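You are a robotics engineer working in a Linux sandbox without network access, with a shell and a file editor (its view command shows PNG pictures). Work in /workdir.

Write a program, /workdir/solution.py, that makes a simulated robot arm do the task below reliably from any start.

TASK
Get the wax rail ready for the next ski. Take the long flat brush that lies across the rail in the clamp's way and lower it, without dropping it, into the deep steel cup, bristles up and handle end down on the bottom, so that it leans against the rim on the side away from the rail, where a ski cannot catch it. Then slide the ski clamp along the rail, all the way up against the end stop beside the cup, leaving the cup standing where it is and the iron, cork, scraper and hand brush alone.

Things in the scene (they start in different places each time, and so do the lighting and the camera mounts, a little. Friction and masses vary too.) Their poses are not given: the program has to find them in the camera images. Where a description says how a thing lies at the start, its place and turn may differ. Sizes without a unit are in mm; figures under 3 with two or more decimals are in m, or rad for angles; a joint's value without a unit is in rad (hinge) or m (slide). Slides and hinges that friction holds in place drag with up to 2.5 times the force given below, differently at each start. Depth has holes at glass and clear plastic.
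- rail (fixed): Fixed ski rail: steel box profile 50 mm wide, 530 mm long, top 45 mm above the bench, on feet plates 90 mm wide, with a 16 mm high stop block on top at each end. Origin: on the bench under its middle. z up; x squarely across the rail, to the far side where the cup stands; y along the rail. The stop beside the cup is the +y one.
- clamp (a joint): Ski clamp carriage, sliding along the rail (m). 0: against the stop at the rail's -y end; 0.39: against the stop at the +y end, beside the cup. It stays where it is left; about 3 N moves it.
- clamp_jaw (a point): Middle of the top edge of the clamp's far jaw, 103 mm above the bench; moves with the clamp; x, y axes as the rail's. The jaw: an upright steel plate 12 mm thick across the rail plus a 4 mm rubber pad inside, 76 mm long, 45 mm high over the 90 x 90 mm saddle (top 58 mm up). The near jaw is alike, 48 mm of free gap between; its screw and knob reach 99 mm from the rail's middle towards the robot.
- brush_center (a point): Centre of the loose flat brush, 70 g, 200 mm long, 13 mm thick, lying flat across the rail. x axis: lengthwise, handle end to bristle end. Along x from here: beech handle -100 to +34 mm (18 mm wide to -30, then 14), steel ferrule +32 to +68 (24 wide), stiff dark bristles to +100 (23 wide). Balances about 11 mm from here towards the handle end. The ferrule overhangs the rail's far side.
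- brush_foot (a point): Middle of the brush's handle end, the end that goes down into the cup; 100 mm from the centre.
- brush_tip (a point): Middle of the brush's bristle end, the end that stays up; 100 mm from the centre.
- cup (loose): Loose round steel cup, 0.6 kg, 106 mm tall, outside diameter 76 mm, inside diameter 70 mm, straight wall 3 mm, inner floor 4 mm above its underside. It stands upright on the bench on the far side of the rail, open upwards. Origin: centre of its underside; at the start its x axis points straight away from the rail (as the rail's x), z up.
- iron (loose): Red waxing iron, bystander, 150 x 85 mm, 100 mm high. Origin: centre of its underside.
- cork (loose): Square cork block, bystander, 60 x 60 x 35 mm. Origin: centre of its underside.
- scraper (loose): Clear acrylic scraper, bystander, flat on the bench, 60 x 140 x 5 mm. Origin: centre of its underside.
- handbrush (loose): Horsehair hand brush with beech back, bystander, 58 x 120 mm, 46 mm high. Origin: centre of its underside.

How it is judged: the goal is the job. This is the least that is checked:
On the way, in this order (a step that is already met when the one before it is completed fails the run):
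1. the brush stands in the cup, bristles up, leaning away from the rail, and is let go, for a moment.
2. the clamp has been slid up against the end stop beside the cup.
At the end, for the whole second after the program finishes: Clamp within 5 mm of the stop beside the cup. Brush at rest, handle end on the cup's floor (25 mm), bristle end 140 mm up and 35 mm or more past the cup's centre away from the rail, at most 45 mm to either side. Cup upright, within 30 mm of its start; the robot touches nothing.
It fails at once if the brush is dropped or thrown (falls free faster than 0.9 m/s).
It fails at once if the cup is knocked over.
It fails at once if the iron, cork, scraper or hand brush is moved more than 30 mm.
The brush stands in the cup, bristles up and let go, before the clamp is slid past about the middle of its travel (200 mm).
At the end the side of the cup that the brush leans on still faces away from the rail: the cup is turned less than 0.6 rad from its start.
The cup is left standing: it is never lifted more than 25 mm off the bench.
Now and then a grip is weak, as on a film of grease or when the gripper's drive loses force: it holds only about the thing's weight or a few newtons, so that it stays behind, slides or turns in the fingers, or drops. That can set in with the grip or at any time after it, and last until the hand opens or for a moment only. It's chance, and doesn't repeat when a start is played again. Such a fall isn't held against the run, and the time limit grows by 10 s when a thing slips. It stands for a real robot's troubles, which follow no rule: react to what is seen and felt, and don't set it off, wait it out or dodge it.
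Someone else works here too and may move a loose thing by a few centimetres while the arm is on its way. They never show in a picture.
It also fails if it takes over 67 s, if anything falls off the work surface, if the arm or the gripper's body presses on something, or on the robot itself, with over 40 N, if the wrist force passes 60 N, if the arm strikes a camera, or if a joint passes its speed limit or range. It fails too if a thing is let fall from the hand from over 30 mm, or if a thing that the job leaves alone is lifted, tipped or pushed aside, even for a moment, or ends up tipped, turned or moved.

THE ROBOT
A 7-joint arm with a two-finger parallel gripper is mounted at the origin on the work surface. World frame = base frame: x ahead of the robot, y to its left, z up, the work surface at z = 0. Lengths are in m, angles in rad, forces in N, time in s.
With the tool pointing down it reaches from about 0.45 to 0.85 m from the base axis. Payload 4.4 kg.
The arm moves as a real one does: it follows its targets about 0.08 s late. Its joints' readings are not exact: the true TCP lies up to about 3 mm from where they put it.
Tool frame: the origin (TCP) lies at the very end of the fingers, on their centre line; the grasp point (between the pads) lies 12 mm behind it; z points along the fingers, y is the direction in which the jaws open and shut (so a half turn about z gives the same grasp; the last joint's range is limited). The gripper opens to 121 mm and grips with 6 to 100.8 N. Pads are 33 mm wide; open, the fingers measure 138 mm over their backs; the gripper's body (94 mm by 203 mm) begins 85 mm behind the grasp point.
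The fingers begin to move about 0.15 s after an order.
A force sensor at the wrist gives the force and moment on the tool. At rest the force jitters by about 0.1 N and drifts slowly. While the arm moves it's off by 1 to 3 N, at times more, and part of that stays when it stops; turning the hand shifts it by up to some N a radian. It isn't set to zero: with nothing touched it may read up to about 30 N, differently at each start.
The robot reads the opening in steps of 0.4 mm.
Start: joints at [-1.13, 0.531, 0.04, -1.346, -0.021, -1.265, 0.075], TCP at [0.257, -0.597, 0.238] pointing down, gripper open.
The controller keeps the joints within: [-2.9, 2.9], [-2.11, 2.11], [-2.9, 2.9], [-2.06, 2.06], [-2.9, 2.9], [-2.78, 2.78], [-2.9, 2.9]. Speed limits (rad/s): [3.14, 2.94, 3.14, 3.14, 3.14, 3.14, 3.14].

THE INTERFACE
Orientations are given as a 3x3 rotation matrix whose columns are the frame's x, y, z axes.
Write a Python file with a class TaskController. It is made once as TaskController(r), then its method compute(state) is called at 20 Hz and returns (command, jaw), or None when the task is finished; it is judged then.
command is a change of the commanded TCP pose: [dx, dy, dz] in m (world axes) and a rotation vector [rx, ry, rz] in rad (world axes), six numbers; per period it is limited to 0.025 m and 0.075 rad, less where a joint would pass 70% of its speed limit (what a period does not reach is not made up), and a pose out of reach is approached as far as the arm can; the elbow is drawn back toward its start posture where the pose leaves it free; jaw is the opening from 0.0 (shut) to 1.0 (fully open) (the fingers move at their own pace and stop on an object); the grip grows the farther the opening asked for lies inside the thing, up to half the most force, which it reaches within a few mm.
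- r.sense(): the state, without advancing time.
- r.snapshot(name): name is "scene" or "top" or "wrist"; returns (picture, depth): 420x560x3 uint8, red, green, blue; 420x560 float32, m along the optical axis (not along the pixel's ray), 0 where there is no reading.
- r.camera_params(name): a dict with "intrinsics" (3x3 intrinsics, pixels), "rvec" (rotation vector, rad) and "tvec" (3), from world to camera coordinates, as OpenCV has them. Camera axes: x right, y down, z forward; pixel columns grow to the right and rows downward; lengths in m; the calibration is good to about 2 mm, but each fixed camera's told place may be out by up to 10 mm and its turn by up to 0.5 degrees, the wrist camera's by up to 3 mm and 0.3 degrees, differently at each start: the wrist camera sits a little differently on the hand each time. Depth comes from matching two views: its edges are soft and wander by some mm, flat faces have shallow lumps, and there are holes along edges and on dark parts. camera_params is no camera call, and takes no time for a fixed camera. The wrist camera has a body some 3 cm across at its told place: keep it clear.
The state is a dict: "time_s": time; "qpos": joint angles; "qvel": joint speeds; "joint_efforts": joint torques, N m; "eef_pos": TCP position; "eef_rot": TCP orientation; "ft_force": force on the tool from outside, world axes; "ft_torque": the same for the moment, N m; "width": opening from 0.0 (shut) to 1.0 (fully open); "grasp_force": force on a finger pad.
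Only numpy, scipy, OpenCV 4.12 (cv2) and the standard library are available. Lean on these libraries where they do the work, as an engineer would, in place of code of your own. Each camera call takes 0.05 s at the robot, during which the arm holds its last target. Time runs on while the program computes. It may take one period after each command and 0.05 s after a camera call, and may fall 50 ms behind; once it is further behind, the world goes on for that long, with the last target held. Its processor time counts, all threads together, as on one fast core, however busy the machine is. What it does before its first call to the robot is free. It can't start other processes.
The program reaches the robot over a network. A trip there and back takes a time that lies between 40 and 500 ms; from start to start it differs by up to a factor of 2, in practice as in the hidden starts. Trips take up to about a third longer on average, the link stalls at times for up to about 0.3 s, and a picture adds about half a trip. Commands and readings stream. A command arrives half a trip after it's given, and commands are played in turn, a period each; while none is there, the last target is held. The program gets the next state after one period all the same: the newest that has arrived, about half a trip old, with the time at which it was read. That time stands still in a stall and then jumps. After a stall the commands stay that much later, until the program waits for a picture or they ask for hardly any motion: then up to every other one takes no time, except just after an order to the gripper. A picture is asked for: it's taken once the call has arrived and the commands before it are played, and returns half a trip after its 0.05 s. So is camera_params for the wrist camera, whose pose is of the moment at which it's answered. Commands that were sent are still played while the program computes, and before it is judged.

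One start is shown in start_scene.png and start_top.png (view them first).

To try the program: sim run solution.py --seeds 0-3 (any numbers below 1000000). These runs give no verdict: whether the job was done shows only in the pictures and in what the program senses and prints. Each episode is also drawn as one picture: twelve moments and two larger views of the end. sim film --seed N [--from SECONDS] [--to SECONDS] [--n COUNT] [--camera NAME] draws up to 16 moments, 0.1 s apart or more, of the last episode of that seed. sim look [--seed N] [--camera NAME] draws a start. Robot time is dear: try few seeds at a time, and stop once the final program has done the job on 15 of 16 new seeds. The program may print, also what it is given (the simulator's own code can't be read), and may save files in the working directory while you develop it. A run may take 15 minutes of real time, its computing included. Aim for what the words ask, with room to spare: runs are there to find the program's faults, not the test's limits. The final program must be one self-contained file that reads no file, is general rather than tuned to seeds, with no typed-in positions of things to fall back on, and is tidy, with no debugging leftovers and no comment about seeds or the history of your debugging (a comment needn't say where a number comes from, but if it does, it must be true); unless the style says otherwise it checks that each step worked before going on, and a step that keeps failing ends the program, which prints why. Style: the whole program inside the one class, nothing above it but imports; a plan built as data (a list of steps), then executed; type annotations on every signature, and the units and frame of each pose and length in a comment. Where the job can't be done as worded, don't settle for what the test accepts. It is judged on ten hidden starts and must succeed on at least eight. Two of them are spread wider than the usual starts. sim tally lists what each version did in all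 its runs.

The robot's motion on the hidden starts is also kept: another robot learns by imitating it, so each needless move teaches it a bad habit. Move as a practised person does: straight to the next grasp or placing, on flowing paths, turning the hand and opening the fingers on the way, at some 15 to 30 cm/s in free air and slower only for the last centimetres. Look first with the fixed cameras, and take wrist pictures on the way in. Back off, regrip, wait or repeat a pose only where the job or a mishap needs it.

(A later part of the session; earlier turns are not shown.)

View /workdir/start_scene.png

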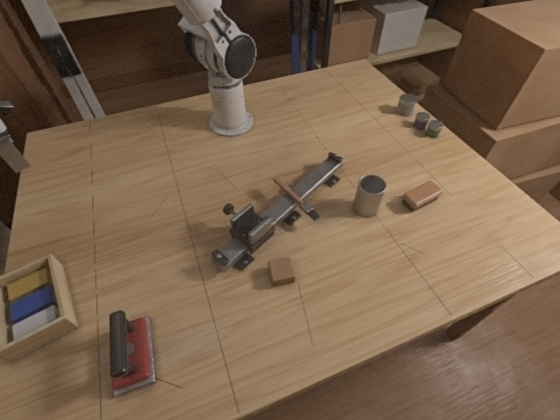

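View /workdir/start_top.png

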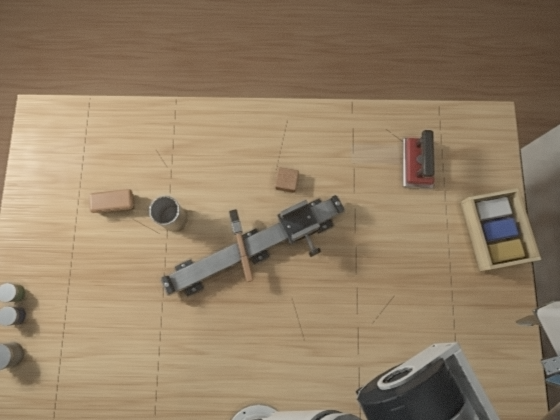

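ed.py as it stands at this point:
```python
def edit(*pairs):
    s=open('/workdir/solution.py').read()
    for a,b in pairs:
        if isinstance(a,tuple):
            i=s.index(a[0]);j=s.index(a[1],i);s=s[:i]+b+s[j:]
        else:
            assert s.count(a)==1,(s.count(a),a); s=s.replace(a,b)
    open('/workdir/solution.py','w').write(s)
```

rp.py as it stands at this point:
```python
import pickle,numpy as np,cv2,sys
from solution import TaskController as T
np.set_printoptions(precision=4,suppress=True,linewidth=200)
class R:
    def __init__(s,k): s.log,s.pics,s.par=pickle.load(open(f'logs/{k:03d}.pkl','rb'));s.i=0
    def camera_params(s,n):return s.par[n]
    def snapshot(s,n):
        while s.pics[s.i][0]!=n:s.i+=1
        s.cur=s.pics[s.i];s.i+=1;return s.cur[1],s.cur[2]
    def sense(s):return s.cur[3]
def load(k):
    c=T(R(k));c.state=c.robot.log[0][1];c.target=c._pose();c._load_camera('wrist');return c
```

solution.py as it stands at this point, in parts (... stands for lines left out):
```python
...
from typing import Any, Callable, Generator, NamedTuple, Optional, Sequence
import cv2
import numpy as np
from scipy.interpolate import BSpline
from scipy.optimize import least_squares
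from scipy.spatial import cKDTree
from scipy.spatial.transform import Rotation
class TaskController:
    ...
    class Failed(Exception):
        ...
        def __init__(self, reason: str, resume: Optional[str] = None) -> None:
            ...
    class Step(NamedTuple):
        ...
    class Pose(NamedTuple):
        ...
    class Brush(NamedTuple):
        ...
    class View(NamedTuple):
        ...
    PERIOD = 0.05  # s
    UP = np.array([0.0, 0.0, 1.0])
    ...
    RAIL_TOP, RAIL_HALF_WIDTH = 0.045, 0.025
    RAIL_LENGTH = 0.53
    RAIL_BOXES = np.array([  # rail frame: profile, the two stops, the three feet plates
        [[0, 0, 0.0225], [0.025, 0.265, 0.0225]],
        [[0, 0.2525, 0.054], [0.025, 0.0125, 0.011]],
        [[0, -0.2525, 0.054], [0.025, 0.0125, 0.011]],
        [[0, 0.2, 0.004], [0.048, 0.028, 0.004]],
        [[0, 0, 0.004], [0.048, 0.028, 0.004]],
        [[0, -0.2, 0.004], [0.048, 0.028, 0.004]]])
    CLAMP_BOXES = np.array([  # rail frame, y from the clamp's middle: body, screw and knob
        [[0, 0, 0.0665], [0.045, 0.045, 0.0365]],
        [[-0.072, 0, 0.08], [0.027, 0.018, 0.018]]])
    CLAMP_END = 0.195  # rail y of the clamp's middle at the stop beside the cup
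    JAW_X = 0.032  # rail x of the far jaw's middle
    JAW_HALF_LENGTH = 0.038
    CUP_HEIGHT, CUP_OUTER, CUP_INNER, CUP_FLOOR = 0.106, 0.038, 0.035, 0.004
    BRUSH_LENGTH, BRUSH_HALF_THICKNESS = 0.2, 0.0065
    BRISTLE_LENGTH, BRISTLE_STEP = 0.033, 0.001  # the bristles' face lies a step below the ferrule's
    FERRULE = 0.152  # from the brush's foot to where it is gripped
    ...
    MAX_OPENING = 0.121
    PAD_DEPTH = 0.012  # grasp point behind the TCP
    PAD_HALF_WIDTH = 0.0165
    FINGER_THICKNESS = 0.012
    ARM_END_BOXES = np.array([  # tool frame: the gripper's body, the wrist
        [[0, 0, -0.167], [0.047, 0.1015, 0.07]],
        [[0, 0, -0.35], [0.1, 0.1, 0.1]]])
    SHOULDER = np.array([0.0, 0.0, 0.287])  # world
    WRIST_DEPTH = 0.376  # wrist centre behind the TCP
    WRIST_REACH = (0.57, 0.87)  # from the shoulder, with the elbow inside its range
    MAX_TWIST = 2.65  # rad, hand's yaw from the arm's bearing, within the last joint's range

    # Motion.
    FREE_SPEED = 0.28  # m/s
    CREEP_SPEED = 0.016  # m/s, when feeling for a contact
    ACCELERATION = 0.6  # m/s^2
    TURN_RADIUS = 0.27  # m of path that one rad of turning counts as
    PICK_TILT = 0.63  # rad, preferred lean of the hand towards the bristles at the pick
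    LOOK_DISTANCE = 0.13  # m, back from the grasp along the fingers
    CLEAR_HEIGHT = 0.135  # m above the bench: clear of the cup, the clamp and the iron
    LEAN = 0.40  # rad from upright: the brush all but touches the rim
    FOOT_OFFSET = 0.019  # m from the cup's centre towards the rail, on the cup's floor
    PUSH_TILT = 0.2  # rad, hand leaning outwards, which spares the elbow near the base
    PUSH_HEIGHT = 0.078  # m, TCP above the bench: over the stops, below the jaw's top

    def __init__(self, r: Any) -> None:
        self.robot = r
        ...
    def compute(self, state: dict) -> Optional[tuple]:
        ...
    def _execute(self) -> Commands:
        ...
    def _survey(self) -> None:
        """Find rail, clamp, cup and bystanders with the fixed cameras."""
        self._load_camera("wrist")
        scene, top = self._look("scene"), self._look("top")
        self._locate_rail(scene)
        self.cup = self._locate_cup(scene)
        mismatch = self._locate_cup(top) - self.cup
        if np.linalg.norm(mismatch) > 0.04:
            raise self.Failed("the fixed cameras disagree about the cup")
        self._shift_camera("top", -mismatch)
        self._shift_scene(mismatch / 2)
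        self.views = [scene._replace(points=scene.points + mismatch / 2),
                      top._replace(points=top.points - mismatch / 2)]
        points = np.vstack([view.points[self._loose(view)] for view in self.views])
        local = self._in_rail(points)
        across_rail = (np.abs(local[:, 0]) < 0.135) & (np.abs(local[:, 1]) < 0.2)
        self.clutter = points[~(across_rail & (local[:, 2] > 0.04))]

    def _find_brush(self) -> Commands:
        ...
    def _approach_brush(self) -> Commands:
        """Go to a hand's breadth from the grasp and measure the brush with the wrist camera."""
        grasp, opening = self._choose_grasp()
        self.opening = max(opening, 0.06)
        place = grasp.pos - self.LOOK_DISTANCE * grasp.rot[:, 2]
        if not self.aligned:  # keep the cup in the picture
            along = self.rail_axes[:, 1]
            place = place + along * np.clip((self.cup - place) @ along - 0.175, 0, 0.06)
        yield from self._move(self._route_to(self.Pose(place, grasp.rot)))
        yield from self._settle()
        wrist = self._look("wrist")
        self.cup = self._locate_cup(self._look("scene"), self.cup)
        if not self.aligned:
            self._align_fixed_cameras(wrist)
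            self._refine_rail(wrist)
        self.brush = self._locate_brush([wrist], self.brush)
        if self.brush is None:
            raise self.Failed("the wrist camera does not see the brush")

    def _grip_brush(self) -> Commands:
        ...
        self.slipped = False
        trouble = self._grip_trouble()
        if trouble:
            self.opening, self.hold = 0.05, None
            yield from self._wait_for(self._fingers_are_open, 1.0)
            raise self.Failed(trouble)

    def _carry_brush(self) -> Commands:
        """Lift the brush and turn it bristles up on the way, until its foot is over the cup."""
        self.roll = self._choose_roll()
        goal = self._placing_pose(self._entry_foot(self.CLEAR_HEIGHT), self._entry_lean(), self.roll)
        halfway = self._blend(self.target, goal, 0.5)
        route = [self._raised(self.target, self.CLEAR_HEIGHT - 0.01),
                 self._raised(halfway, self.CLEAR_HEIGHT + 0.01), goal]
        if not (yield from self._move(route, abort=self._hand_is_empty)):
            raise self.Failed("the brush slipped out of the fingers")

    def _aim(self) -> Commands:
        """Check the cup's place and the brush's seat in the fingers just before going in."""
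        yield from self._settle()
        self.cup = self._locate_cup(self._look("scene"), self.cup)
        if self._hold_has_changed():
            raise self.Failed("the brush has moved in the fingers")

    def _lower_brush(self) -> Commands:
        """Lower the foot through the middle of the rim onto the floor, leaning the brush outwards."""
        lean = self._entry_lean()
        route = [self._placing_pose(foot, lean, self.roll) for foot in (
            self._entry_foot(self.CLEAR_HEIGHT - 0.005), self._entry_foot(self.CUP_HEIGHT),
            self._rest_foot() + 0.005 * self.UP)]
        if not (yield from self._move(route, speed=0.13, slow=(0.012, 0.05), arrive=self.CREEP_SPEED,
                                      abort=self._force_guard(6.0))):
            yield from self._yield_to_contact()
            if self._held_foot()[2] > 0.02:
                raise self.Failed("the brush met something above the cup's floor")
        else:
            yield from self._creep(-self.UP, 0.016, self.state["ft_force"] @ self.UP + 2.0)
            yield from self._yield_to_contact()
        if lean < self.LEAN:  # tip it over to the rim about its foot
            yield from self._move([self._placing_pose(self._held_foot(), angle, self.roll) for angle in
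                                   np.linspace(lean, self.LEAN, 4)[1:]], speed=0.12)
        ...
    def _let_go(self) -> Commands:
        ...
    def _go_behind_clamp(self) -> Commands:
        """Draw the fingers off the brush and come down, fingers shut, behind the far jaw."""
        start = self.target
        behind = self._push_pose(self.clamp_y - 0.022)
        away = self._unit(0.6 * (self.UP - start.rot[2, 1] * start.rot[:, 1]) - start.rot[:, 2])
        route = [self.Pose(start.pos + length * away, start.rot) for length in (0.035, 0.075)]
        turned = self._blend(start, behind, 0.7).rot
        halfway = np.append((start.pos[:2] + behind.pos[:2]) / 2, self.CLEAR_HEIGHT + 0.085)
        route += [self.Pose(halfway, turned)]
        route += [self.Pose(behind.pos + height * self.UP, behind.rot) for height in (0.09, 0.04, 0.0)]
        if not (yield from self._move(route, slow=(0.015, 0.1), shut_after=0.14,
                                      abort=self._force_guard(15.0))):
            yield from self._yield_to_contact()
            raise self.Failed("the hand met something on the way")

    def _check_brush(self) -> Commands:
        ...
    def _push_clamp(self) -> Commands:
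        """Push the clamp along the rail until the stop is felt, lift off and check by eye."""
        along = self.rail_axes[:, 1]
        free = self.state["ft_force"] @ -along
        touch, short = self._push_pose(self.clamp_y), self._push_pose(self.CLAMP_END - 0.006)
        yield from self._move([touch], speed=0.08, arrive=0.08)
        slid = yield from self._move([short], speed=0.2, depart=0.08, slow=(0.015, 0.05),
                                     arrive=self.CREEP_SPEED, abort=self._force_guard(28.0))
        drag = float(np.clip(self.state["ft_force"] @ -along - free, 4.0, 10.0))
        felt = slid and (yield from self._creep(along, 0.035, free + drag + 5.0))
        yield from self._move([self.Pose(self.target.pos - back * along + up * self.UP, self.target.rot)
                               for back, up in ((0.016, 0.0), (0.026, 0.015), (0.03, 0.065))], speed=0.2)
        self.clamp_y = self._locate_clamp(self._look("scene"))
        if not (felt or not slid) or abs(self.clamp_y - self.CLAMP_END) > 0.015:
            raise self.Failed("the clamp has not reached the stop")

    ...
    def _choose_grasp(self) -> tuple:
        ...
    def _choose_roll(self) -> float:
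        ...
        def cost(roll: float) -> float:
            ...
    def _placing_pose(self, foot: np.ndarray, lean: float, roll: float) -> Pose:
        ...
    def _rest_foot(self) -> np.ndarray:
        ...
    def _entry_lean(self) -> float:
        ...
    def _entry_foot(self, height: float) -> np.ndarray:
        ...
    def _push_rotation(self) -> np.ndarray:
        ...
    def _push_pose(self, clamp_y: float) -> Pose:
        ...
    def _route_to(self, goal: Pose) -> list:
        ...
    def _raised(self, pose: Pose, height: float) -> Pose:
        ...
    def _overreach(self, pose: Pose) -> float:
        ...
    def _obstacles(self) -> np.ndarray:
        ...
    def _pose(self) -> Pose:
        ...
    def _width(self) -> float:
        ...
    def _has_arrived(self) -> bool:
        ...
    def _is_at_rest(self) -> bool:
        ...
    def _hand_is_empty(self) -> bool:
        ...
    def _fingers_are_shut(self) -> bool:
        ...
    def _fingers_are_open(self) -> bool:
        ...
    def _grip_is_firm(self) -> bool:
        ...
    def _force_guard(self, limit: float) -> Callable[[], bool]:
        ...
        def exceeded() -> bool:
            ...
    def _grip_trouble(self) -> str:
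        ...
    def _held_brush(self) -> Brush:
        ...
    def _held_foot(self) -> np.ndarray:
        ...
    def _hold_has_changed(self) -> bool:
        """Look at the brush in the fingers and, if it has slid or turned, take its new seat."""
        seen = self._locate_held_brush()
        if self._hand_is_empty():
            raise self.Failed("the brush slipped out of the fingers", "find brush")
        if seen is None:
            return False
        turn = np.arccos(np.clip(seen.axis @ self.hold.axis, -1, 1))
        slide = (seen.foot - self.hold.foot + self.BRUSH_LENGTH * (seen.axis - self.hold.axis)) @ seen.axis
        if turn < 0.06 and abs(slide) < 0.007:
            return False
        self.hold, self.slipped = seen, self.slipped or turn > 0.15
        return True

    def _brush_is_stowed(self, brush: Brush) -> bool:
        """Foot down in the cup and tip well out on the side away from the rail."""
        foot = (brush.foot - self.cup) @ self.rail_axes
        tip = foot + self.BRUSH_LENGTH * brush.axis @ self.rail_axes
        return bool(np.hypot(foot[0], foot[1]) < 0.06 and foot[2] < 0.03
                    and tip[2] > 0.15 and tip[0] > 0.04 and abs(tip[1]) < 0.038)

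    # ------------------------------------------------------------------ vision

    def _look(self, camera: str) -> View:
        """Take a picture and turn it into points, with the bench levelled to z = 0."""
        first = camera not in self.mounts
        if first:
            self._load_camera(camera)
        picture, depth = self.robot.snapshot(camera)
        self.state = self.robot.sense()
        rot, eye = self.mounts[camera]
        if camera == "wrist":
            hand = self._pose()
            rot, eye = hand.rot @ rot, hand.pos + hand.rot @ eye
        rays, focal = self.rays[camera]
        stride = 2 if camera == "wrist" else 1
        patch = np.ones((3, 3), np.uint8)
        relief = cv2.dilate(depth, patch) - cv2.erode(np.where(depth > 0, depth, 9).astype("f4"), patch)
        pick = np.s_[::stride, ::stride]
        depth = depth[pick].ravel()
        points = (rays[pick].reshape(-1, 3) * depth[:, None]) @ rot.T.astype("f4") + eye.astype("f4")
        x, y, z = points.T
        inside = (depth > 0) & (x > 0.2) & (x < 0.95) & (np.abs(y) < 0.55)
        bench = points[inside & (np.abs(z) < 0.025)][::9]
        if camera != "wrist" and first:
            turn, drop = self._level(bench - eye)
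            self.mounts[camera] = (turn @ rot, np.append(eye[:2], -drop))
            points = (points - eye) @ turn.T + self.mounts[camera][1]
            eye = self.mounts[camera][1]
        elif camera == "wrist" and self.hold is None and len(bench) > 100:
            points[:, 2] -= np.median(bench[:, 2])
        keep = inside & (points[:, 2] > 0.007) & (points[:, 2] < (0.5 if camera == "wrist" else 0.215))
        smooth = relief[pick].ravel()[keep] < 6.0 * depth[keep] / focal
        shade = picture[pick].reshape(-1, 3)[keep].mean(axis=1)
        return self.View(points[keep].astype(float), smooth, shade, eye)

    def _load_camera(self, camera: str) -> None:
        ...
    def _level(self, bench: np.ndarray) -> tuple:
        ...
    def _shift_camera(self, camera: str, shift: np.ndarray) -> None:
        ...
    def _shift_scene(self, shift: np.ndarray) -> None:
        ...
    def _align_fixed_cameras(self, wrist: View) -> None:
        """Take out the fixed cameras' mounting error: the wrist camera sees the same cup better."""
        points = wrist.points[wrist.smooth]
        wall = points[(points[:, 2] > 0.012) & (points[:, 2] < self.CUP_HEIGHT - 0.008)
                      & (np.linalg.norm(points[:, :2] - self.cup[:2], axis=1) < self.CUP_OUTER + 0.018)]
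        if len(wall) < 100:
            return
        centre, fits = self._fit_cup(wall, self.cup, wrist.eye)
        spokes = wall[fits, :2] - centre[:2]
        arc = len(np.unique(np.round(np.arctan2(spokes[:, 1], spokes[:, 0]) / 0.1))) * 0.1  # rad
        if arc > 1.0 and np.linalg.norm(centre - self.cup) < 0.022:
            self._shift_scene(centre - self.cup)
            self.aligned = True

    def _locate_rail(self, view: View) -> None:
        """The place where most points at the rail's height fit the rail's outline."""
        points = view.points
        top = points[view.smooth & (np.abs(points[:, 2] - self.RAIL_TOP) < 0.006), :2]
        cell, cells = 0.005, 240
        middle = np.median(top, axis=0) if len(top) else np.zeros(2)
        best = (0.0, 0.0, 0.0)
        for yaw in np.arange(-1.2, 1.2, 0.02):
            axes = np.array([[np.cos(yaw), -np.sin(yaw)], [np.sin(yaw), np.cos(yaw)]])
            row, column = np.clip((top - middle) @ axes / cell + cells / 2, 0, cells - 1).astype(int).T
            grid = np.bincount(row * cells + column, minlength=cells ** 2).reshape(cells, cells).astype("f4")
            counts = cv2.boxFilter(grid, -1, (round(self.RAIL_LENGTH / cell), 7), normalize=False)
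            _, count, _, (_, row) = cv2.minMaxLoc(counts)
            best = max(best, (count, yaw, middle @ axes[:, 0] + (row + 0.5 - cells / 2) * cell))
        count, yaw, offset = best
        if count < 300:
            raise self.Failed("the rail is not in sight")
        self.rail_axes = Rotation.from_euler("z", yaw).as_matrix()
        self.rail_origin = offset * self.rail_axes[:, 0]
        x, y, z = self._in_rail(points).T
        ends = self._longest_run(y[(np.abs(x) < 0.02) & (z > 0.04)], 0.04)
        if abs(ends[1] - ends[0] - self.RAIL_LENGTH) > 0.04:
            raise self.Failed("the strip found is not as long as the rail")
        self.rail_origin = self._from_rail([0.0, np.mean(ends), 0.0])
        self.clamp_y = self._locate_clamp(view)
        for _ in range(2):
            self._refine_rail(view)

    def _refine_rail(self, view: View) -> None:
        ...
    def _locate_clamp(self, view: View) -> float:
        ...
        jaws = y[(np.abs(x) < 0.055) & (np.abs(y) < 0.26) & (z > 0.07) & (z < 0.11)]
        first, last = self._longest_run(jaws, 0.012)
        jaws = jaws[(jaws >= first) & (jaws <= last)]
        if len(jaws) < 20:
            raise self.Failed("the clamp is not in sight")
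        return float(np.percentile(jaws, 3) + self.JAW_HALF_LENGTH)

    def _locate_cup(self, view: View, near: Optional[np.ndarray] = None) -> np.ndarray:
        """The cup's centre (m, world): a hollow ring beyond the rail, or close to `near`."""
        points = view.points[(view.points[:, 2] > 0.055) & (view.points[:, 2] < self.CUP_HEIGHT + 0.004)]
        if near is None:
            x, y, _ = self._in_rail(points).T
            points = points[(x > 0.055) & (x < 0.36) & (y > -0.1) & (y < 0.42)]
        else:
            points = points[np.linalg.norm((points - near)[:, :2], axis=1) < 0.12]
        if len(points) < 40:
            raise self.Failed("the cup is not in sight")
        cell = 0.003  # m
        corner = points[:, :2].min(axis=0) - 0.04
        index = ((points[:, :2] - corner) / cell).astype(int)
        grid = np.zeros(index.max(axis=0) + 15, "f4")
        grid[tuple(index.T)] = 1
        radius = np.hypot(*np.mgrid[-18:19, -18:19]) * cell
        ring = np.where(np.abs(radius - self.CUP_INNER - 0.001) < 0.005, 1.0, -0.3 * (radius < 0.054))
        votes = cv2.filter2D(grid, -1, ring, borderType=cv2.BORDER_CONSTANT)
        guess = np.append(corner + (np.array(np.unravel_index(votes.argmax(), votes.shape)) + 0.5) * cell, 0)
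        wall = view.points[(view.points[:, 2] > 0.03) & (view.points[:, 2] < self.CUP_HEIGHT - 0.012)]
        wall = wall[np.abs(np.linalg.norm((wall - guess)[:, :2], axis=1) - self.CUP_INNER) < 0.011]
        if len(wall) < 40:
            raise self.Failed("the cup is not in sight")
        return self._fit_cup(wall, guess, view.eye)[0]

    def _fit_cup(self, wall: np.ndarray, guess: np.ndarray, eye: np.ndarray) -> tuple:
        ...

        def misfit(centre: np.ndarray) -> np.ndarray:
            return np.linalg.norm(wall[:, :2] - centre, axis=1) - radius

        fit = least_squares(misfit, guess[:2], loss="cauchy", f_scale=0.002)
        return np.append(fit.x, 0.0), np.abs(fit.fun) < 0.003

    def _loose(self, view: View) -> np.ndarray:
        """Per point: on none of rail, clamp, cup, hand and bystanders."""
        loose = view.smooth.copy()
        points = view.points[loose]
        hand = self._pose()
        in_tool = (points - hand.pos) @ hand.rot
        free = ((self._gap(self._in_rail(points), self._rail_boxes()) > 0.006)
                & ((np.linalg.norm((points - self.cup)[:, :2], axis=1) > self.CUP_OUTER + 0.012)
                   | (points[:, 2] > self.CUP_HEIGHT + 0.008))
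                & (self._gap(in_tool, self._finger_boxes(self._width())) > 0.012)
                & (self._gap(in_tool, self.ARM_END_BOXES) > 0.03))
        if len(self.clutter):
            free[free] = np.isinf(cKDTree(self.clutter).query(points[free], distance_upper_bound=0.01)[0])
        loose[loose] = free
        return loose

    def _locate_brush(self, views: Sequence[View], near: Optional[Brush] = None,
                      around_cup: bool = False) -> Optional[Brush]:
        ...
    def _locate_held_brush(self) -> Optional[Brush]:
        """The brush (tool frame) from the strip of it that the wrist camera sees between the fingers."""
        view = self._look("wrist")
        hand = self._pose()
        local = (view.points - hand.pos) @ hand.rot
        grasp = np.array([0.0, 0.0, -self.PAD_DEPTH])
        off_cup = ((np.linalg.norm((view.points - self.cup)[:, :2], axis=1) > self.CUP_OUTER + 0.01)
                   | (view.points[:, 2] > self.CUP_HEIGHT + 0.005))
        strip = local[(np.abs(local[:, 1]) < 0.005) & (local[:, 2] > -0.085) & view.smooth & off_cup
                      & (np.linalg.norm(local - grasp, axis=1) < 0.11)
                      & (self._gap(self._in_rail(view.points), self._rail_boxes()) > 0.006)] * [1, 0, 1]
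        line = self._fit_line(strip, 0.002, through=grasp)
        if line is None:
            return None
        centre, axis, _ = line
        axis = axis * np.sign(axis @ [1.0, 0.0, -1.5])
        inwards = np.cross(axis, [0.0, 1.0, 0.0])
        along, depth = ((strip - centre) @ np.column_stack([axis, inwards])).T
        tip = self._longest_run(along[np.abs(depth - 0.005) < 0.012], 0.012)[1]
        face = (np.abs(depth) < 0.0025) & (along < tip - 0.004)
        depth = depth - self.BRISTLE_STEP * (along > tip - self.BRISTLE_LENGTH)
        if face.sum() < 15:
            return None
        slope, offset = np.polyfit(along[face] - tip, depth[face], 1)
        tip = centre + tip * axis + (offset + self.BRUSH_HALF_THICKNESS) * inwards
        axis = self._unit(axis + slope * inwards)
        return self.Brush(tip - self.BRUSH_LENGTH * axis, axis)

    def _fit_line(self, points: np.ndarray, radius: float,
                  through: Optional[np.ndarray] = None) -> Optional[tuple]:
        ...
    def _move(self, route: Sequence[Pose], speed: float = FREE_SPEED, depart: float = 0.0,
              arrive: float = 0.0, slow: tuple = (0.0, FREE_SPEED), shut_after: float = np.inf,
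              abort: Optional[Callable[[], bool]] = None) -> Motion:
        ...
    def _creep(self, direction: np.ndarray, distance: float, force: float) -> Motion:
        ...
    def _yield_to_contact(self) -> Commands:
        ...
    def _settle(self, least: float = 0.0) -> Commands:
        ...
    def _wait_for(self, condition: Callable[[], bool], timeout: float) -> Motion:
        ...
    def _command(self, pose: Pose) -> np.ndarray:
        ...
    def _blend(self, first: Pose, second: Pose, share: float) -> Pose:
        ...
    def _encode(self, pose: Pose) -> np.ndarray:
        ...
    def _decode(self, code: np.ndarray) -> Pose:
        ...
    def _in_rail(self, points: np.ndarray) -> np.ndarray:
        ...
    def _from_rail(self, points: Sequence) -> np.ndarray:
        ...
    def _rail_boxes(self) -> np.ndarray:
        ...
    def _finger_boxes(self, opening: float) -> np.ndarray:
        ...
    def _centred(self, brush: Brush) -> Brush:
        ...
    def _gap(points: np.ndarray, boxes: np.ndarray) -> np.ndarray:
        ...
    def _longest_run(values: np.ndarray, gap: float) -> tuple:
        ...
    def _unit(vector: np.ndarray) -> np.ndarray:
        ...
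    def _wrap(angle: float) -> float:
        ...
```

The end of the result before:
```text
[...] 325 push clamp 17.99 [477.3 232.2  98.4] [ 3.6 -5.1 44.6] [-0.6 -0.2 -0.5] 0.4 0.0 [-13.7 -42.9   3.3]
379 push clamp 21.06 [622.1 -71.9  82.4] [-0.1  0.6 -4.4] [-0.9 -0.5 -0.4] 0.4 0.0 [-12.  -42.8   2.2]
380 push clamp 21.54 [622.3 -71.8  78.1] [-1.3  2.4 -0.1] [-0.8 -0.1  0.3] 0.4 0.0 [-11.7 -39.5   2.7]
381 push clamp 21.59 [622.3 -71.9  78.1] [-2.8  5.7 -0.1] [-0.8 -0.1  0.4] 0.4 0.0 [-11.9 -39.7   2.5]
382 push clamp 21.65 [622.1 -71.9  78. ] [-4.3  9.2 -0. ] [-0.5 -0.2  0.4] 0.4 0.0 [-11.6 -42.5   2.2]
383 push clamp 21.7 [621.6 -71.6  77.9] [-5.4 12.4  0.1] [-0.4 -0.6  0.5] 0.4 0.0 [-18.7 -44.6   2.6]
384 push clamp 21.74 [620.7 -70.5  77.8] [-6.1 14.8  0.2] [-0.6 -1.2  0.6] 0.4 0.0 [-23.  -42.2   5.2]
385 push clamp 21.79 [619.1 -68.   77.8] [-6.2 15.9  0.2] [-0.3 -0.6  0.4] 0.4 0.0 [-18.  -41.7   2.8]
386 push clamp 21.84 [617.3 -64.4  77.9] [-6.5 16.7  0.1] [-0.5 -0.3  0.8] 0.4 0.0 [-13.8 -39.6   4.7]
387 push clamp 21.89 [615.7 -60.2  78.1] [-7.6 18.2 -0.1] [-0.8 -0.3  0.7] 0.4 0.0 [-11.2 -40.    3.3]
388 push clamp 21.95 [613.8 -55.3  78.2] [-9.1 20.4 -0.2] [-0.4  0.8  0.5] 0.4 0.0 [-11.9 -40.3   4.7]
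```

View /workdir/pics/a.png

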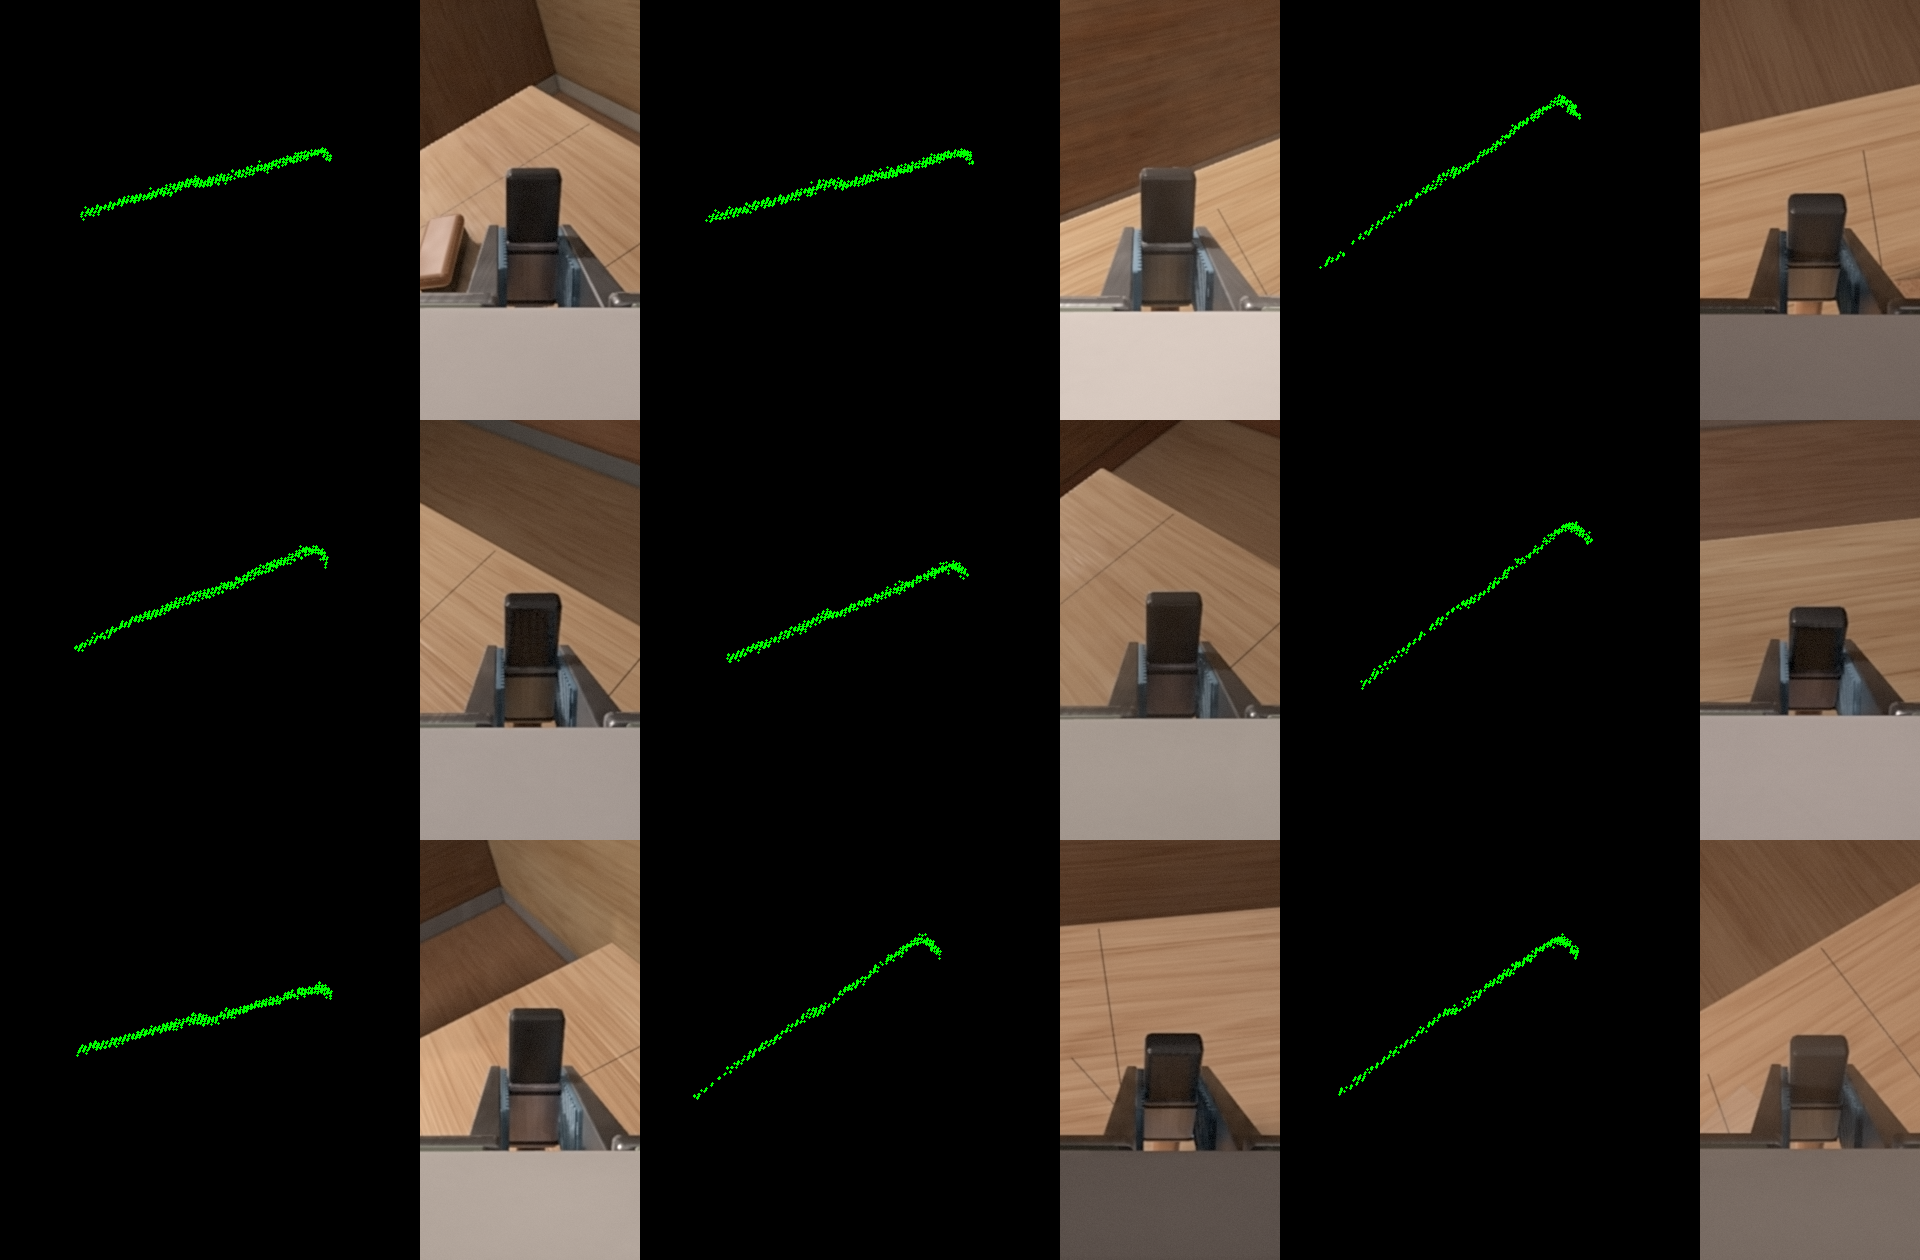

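```bash
cd /workdir; export OMP_NUM_THREADS=1 OPENBLAS_NUM_THREADS=1; python3 - <<'E'
from ed import edit
edit(
(('    def _carry_brush','    def _aim'),'''    def _carry_brush(self) -> Commands:
        """Lift the brush and turn it bristles up on the way, until its foot is over the cup."""
        start, self.roll = self.target, self._choose_roll()
        goal = self._placing_pose(self._entry_foot(self.CLEAR_HEIGHT), self._entry_lean(), self.roll)
        halfway = self._raised(self._blend(start, goal, 0.5), self.CLEAR_HEIGHT + 0.01)
        halfway.pos[2] = max(halfway.pos[2], self.HANGING_HEIGHT)
        firm_at = self.state["time_s"]

        def grip_is_failing() -> bool:
            nonlocal firm_at
            if self._grip_is_firm():
                firm_at = self.state["time_s"]
            can_put_back = self.brush is not None and np.linalg.norm(self._pose().pos - start.pos) < 0.07
            return self._hand_is_empty() or (can_put_back and self.state["time_s"] - firm_at > 0.17)

        route = [self._raised(start, self.CLEAR_HEIGHT + 0.01), halfway, goal]
        if (yield from self._move(route, abort=grip_is_failing)):
            self.brush = None
            return
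        if not self._hand_is_empty():
            if not (yield from self._move([start], speed=0.15, slow=(0.03, 0.06), abort=self._force_guard(6.0))):
                self.brush = None
                yield from self._yield_to_contact()
                raise self.Failed("the brush cannot be put back; going on", "carry brush")
            yield from self._let_go()
            raise self.Failed("the grip went weak; the brush is put back")
        raise self.Failed("the brush slipped out of the fingers")

'''),
("    LEAN = 0.40","    HANGING_HEIGHT = 0.28  # m, TCP above the bench: a brush that swings down still clears the cup\n    LEAN = 0.40"),
("CREEP_SPEED = 0.016","CREEP_SPEED = 0.014"),
("self.clamp_y - 0.022","self.clamp_y - 0.025"),
("self._push_pose(self.clamp_y), self","self._push_pose(self.clamp_y + 0.003), self"),
(('        if turn < 0.06','    # ------------------------------------------------------------------ vision'),'''        if turn < 0.07 and abs(slide) < 0.007:
            self.hold = self.Brush(self.hold.foot + self.FERRULE * (self.hold.axis - seen.axis), seen.axis)
            return False
        self.hold, self.slipped = seen, self.slipped or turn > 0.15
        return True

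    def _brush_is_stowed(self, brush: Brush) -> bool:
        """Standing in the cup, with the tip well out on the side away from the rail."""
        x, y, z = (brush.foot + self.BRUSH_LENGTH * brush.axis - self.cup) @ self.rail_axes
        return bool(brush.axis[2] > 0.7 and 0.042 < x < 0.11 and abs(y) < 0.037 and 0.15 < z < 0.21)

'''),
('''    def _look(self, camera: str) -> View:
        """Take a picture and turn it into points, with the bench levelled to z = 0."""''','''    def _look(self, camera: str, steepest: float = 3.0) -> View:
        """Take a picture and turn it into points, with the bench levelled to z = 0.

        steepest: the slope of the depth beyond which a point counts as lying on an edge.
        """'''),
("< 6.0 * depth[keep]","< 2 * steepest * depth[keep]"),
('''        view = self._look("wrist")
        hand = self._pose()''','''        view = self._look("wrist", steepest=8.0)
        hand = self._pose()'''),
(('''        line = self._fit_line(strip, 0.002''','''        along, depth = (('''),'''        sight = self._unit((self.mounts["wrist"][1] - grasp) * [1, 0, 1])
        line = self._fit_line(strip, 0.002, through=grasp)
        if line is None:  # no long face in sight: the brush points at the camera
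            end = strip[np.linalg.norm(np.cross(strip - grasp, sight), axis=1) < 0.016]
            if len(end) < 15:
                return None
            tip = end[end @ sight > np.percentile(end @ sight, 90) - 0.004].mean(axis=0)
            axis = self._unit(self._unit(tip - grasp) + sight)
            return self.Brush(tip - self.BRUSH_LENGTH * axis, axis)
        centre, axis, _ = line
        axis = axis * np.sign(axis @ sight)
        inwards = np.cross(axis, [0.0, 1.0, 0.0])
        inwards *= np.sign(inwards @ (centre - self.mounts["wrist"][1]))
'''),
("        axis = axis * np.sign(axis @ sight)\n","        axis = axis * np.sign(axis @ (sight + [0.3, 0.0, 0.0]))\n"),
(('    def _locate_cup','        points = view.points[(view.points[:, 2] > 0.055)'),'''    def _track_cup(self, view: View) -> None:
        """Follow the cup if it has been moved; while it is hidden, it is taken to stand where it did."""
        cup = self._locate_cup(view, self.cup)
        if cup is not None:
            self.cup = cup

    def _locate_cup(self, view: View, near: Optional[np.ndarray] = None) -> Optional[np.ndarray]:
        """The cup's centre (m, world): a hollow ring beyond the rail, or close to `near`."""
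'''),
('''        if len(points) < 40:
            raise self.Failed("the cup is not in sight")''','''        if len(points) < 40:
            return None'''),
(('''        if len(wall) < 40:''','    def _loose'),'''        return self._fit_cup(wall, guess, view.eye, 2.5)

    def _fit_cup(self, wall: np.ndarray, guess: np.ndarray, eye: np.ndarray, arc: float) -> Optional[np.ndarray]:
        """The cup's centre (m, world) from points on its wall, if they cover `arc` rad of it."""
        if len(wall) < 40:
            return None
        outside = np.sum((wall - guess)[:, :2] * (eye - wall)[:, :2], axis=1) > 0
        radius = np.where(outside, self.CUP_OUTER, self.CUP_INNER)

        def misfit(centre: np.ndarray) -> np.ndarray:
            return np.linalg.norm(wall[:, :2] - centre, axis=1) - radius

        fit = least_squares(misfit, guess[:2], loss="cauchy", f_scale=0.002)
        x, y = (wall[np.abs(fit.fun) < 0.003, :2] - fit.x).T
        covered = 0.15 * len(np.unique(np.round(np.arctan2(y, x) / 0.15)))
        return np.append(fit.x, 0.0) if covered > arc else None

'''),
(('        if len(wall) < 100:','    def _locate_rail'),'''        centre = self._fit_cup(wall, self.cup, wrist.eye, 1.1)
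        if centre is not None and np.linalg.norm(centre - self.cup) < 0.022:
            self._shift_scene(centre - self.cup)

'''),
(('        self.cup = self._locate_cup(scene)','        self._shift_camera("top"'),'''        cups = [self._locate_cup(view) for view in (scene, top)]
        if any(cup is None for cup in cups) or np.linalg.norm(cups[1] - cups[0]) > 0.04:
            raise self.Failed("the fixed cameras do not both see the cup")
        self.cup, mismatch = cups[0], cups[1] - cups[0]
'''),
("            self._refine_rail(wrist)\n","            self._refine_rail(wrist)\n            self.aligned = True\n"),
)
import re
s=open('solution.py').read()
s=re.sub(r'self\.cup = self\._locate_cup\((self\.\S+), self\.cup\)',r'self._track_cup(\1)',s)
open('solution.py','w').write(s)
E
grep -n "_track_cup\|_locate_cup" solution.py
cat > t2.py <<'E'
from rp import *
import os
for k in range(len(os.listdir('logs'))):
    c=load(k);c._survey();list(c._find_brush());o=c.rail_origin
    w=c._look('wrist');c._track_cup(c._look('scene'));c._align_fixed_cameras(w);a=c._locate_cup(c._look('scene'),c.cup)
    c.hold=1;print(k,(c.rail_origin-o)*1e3,a-c.cup,c._locate_held_brush())
E
python3 t2.py; python3 off.py 2>&1 | head -9 | cut -c1-90
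cat > inj.py <<'E'

_Dev=TaskController
class TaskController(_Dev):
    """fault injection: jaw override for a while, some time into a step"""
    def compute(s,st):
        c=super().compute(st)
        if c is None: return c
        if not hasattr(s,'n'): s.n=0
        if s.cur==INJ[0] or s.n: s.n+=1
        if INJ[1]<=s.n<INJ[1]+INJ[2]: return c[0],INJ[3]/.121
        return c
    def _grip_is_firm(s):
        return super()._grip_is_firm() or (INJ[4] and getattr(s,'n',0) and s.n<INJ[1]+INJ[2]+10)
E
cat > inj.sh <<'E'
# seed step start len opening mask
(cat solution.py devtail.py; echo "INJ=('$2',$3,$4,$5,$6)"; cat inj.py) > inj_$1.py; sim run inj_$1.py --seeds $1; rm inj_$1.py
E
```

```text
165:        cups = [self._locate_cup(view) for view in (scene, top)]
187:            self._track_cup(self.views[0])
208:        self._track_cup(self._look("scene"))
270:        self._track_cup(self._look("scene"))
318:        self._track_cup(self.views[0])
652:    def _track_cup(self, view: View) -> None:
654:        cup = self._locate_cup(view, self.cup)
658:    def _locate_cup(self, view: View, near: Optional[np.ndarray] = None) -> Optional[np.ndarray]:
0 [-4.8762  2.9826  0.    ] [-0.0008  0.0005  0.    ] Brush(foot=array([-0.1461,  0.    ,  0.0263]), axis=array([ 0.963 ,  0.    , -0.2693]))
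1 [-0.7903  6.217   0.    ] [0.0003 0.0004 0.    ] Brush(foot=array([-0.1459,  0.    ,  0.0269]), axis=array([ 0.9627,  0.    , -0.2707]))
2 [-1.3678  6.3757  0.    ] [ 0.0005 -0.0002  0.    ] Brush(foot=array([-0.1242,  0.    ,  0.0757]), axis=array([ 0.8075,  0.    , -0.5899]))
3 [1.7686 2.3281 0.    ] [-0.0006  0.0013  0.    ] Brush(foot=array([-0.138 ,  0.    ,  0.0463]), axis=array([ 0.916 ,  0.    , -0.4011]))
4 [0.6849 4.6258 0.    ] [ 0.0001 -0.0009  0.    ] Brush(foot=array([-0.1377,  0.    ,  0.0515]), axis=array([ 0.9136,  0.    , -0.4065]))
5 [-1.9464  3.3716  0.    ] [0.0007 0.0009 0.    ] Brush(foot=array([-0.1157,  0.    ,  0.0839]), axis=array([ 0.7792,  0.    , -0.6268]))
6 [1.3999 3.7437 0.    ] [-0.0005 -0.0006  0.    ] Brush(foot=array([-0.146 ,  0.    ,  0.0256]), axis=array([ 0.9628,  0.    , -0.2702]))
7 [-6.0041  6.0679  0.    ] [-0.0002 -0.0003  0.    ] Brush(foot=array([-0.1239,  0.    ,  0.0757]), axis=array([ 0.8067,  0.    , -0.591 ]))
8 [0.315  2.3527 0.    ] [0.0002 0.0006 0.    ] Brush(foot=array([-0.1239,  0.    ,  0.076 ]), axis=array([ 0.8045,  0.    , -0.594 ]))
rail [ 0.4705 -0.0727  0.    ] -0.215 cl -0.1288 cup [0.1758 0.1781 0.    ] br [0.0193 0.0
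rail [ 0.4674 -0.0838  0.    ] 0.126 cl -0.1821 cup [0.1534 0.1462 0.    ] br [0.0076 0.01
rail [0.4641 0.0595 0.    ] -0.256 cl -0.1664 cup [0.1528 0.171  0.    ] br [0.0119 0.0368
rail [ 0.4749 -0.0461  0.    ] -0.122 cl -0.1428 cup [0.1681 0.1595 0.    ] br [ 0.0149 -0
rail [ 0.4944 -0.0724  0.    ] 0.14 cl -0.1447 cup [0.1649 0.1881 0.    ] br [0.008  0.041
rail [0.5478 0.0391 0.    ] 0.206 cl -0.1704 cup [0.1633 0.1389 0.    ] br [ 0.0152 -0.020
rail [ 0.4849 -0.0313  0.    ] 0.031 cl -0.1838 cup [0.1774 0.1645 0.    ] br [0.0106 0.01
rail [0.5034 0.1046 0.    ] 0.429 cl -0.1312 cup [0.1717 0.1178 0.    ] br [0.0067 0.0349 
rail [ 0.4714 -0.074   0.    ] -0.213 cl -0.1263 cup [0.1763 0.1801 0.    ] br [0.0144 0.0
```

```bash
cd /workdir; bash inj.sh 10 "carry brush" 10 8 0.035 1; bash inj.sh 11 "carry brush" 18 8 0.035 1;  bash inj.sh 12 "carry brush" 16 3 0.0246 1
```

```text
seed 10: ran (26.09 s, 0.15 s of it while the program computed)
  peaks (forces smoothed over 0.04 s; joint_speed as a share of its limit): {'wrist_N': 13.92, 'joint_speed': 0.52}
  printed:
      [0.3] survey F0.0 rail [ 0.492 -0.069] yaw -0.03 clamp -0.152 cup [176.  177.2   0. ]
      [0.3] find brush F0.0 c [ 6.6 28.3 48.1] ax [ 0.999 -0.039  0.   ] cup [176.  177.2   0. ] al False o [ 0.492 -0.069]
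      [3.7] approach brush F5.8 c [10.  26.9 50.2] ax [ 0.999 -0.047  0.   ] cup [173.8 174.8   0. ] al True o [ 0.494 -0.063]
      [5.5] grip brush F1.9 w 0.0236 gf 51 Brush(foot=array([-0.123,  0.   ,  0.077]), axis=array([ 0.808, -0.   , -0.589]))
      [7.0] carry brush F5.9 
    7.0 s, carry brush: the brush slipped out of the fingers
      [8.1] find brush F3.1 c [125.7  -1.8  10.8] ax [0.449 0.893 0.   ] cup [174.4 176.2   0. ] al True o [ 0.494 -0.063]
      [10.1] approach brush F1.4 c [126.4  -4.6  16.9] ax [0.435 0.901 0.   ] cup [172.8 174.8   0. ] al True o [ 0.494 -0.063]
         held [2.5 0.  2.3] -0.028
      [12.0] grip brush F1.9 w 0.0129 gf 50 Brush(foot=array([-0.139,  0.   ,  0.045]), axis=array([ 0.929,  0.   , -0.369]))
      [14.5] carry brush F4.4 
         held [ 0.   0.  -0.5] 0.002
      [14.9] aim F0.5 roll -0.5 cup [175.2 176.6   0. ] q [ 1.   0.8 -0.8 -1.6 -0.5 -0.5  1.3]
         held [-0.3  0.  -0.1] -0.0
      [16.9] lower brush F9.2 foot [156.4 176.4   7.3] meas [156.5 175.6   7.1] f [-0.844  0.154  4.21 ]
      [17.4] let go F7.0 
      [20.3] go behind clamp F2.3 
         stowed True [-23.   7.   4.] [ 73.  -9. 179.] cup [175.8 176.4   0. ]
      [20.6] check brush F0.0 
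      [24.7] push clamp F14.6 clamp 0.2009 maxy 0.1432
    24.7 s, done: brush in the cup, clamp at the stop.
seed 10 drawn, picture: /workdir/pics/film_19_10.png
1 run
seed 11: ran (26.87 s, 0.13 s of it while the program computed)
  peaks (forces smoothed over 0.04 s; joint_speed as a share of its limit): {'wrist_N': 19.48, 'joint_speed': 0.46}
  printed:
      [0.3] survey F0.0 rail [0.425 0.08 ] yaw 0.26 clamp -0.185 cup [166.5 139.5   0. ]
      [0.3] find brush F0.0 c [ 10.9 -17.5  48.3] ax [0.967 0.253 0.   ] cup [166.5 139.5   0. ] al False o [0.425 0.08 ]
      [4.0] approach brush F2.6 c [ 19.5 -15.5  51.3] ax [0.963 0.268 0.   ] cup [166.5 141.2   0. ] al True o [0.429 0.083]
      [5.6] grip brush F1.6 w 0.0236 gf 50 Brush(foot=array([-0.134,  0.   ,  0.06 ]), axis=array([ 0.882,  0.   , -0.471]))
      [7.3] carry brush F2.9 
    7.3 s, carry brush: the brush slipped out of the fingers
      [8.2] find brush F1.4 c [165.8  -2.2   4. ] ax [ 0.97  -0.244  0.   ] cup [167.2 140.2   0. ] al True o [0.429 0.083]
      [10.3] approach brush F2.1 c [163.8  -0.2   6.2] ax [ 0.97  -0.244  0.   ] cup [167.6 139.3   0. ] al True o [0.429 0.083]
      [11.9] grip brush F1.9 w 0.0232 gf 50 Brush(foot=array([-0.133,  0.   ,  0.063]), axis=array([ 0.913,  0.   , -0.408]))
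      [14.3] carry brush F2.5 
         held [ 1.1  0.  -0.3] -0.005
      [14.7] aim F0.3 roll 1.1 cup [167.3 139.4   0. ] q [-0.4  0.5  0.5 -1.6  0.8 -1.1 -1.5]
         held [-0.7  0.  -3.7] 0.019
      [17.2] lower brush F5.5 foot [146.8 137.    4.7] meas [147.7 137.3   4.3] f [-0.398 -0.205  1.949]
      [17.6] let go F5.8 
      [20.4] go behind clamp F3.0 
         stowed True [-30. -20.   7.] [ 74.  -8. 178.] cup [166.7 140.2   0. ]
      [21.0] check brush F0.7 
      [25.5] push clamp F20.1 clamp 0.1936 maxy 0.1450
    25.5 s, done: brush in the cup, clamp at the stop.
seed 11 drawn, picture: /workdir/pics/film_20_11.png
1 run
seed 12: ran (25.97 s, 0.2 s of it while the program computed)
  peaks (forces smoothed over 0.04 s; joint_speed as a share of its limit): {'wrist_N': 39.91, 'joint_speed': 0.43}
  printed:
      [0.2] survey F0.0 rail [ 0.511 -0.083] yaw 0.14 clamp -0.185 cup [159.9 129.6   0. ]
      [0.2] find brush F0.0 c [19.2 -6.9 48.4] ax [ 0.998 -0.067  0.   ] cup [159.9 129.6   0. ] al False o [ 0.511 -0.083]
      [3.5] approach brush F3.4 c [18.6 -9.  50.9] ax [ 0.999 -0.047  0.   ] cup [158.8 128.4   0. ] al True o [ 0.514 -0.081]
      [5.1] grip brush F2.1 w 0.0236 gf 50 Brush(foot=array([-0.146, -0.   ,  0.03 ]), axis=array([ 0.961,  0.   , -0.276]))
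      [6.4] carry brush F3.8 
    6.4 s, carry brush: the brush slipped out of the fingers
      [7.2] find brush F1.8 c [151.1  80.7   5.4] ax [-0.987  0.163  0.   ] cup [158.3 129.8   0. ] al True o [ 0.514 -0.081]
      [10.2] approach brush F1.4 c [152.9  77.3   6.1] ax [-0.98   0.199  0.   ] cup [157.9 127.7   0. ] al True o [ 0.514 -0.081]
         held [0.2 0.  0.2] -0.017
      [11.8] grip brush F50.3 w 0.0183 gf 49 Brush(foot=array([-0.143,  0.   ,  0.026]), axis=array([ 0.986,  0.   , -0.169]))
      [14.7] carry brush F26.3 
         held [-0.2  0.   4.4] -0.028
      [15.0] aim F0.0 roll 0.9 cup [160.7 127.1   0. ] q [-0.6  0.6  0.3 -1.6  1.1 -1.2 -1.8]
         held [-1.7  0.  -2.1] 0.016
      [16.6] lower brush F3.7 foot [140.5 125.4  12.6] meas [141.  125.8  12.5] f [0.311 0.23  2.323]
      [17.1] let go F1.7 
      [19.9] go behind clamp F2.3 
         stowed True [-46. -11.   4.] [ 65.  15. 168.] cup [159.3 127.5   0. ]
      [20.1] check brush F0.0 
      [24.5] push clamp F14.6 clamp 0.1942 maxy 0.1451
    24.5 s, done: brush in the cup, clamp at the stop.
seed 12 drawn, picture: /workdir/pics/film_21_12.png
1 run
```

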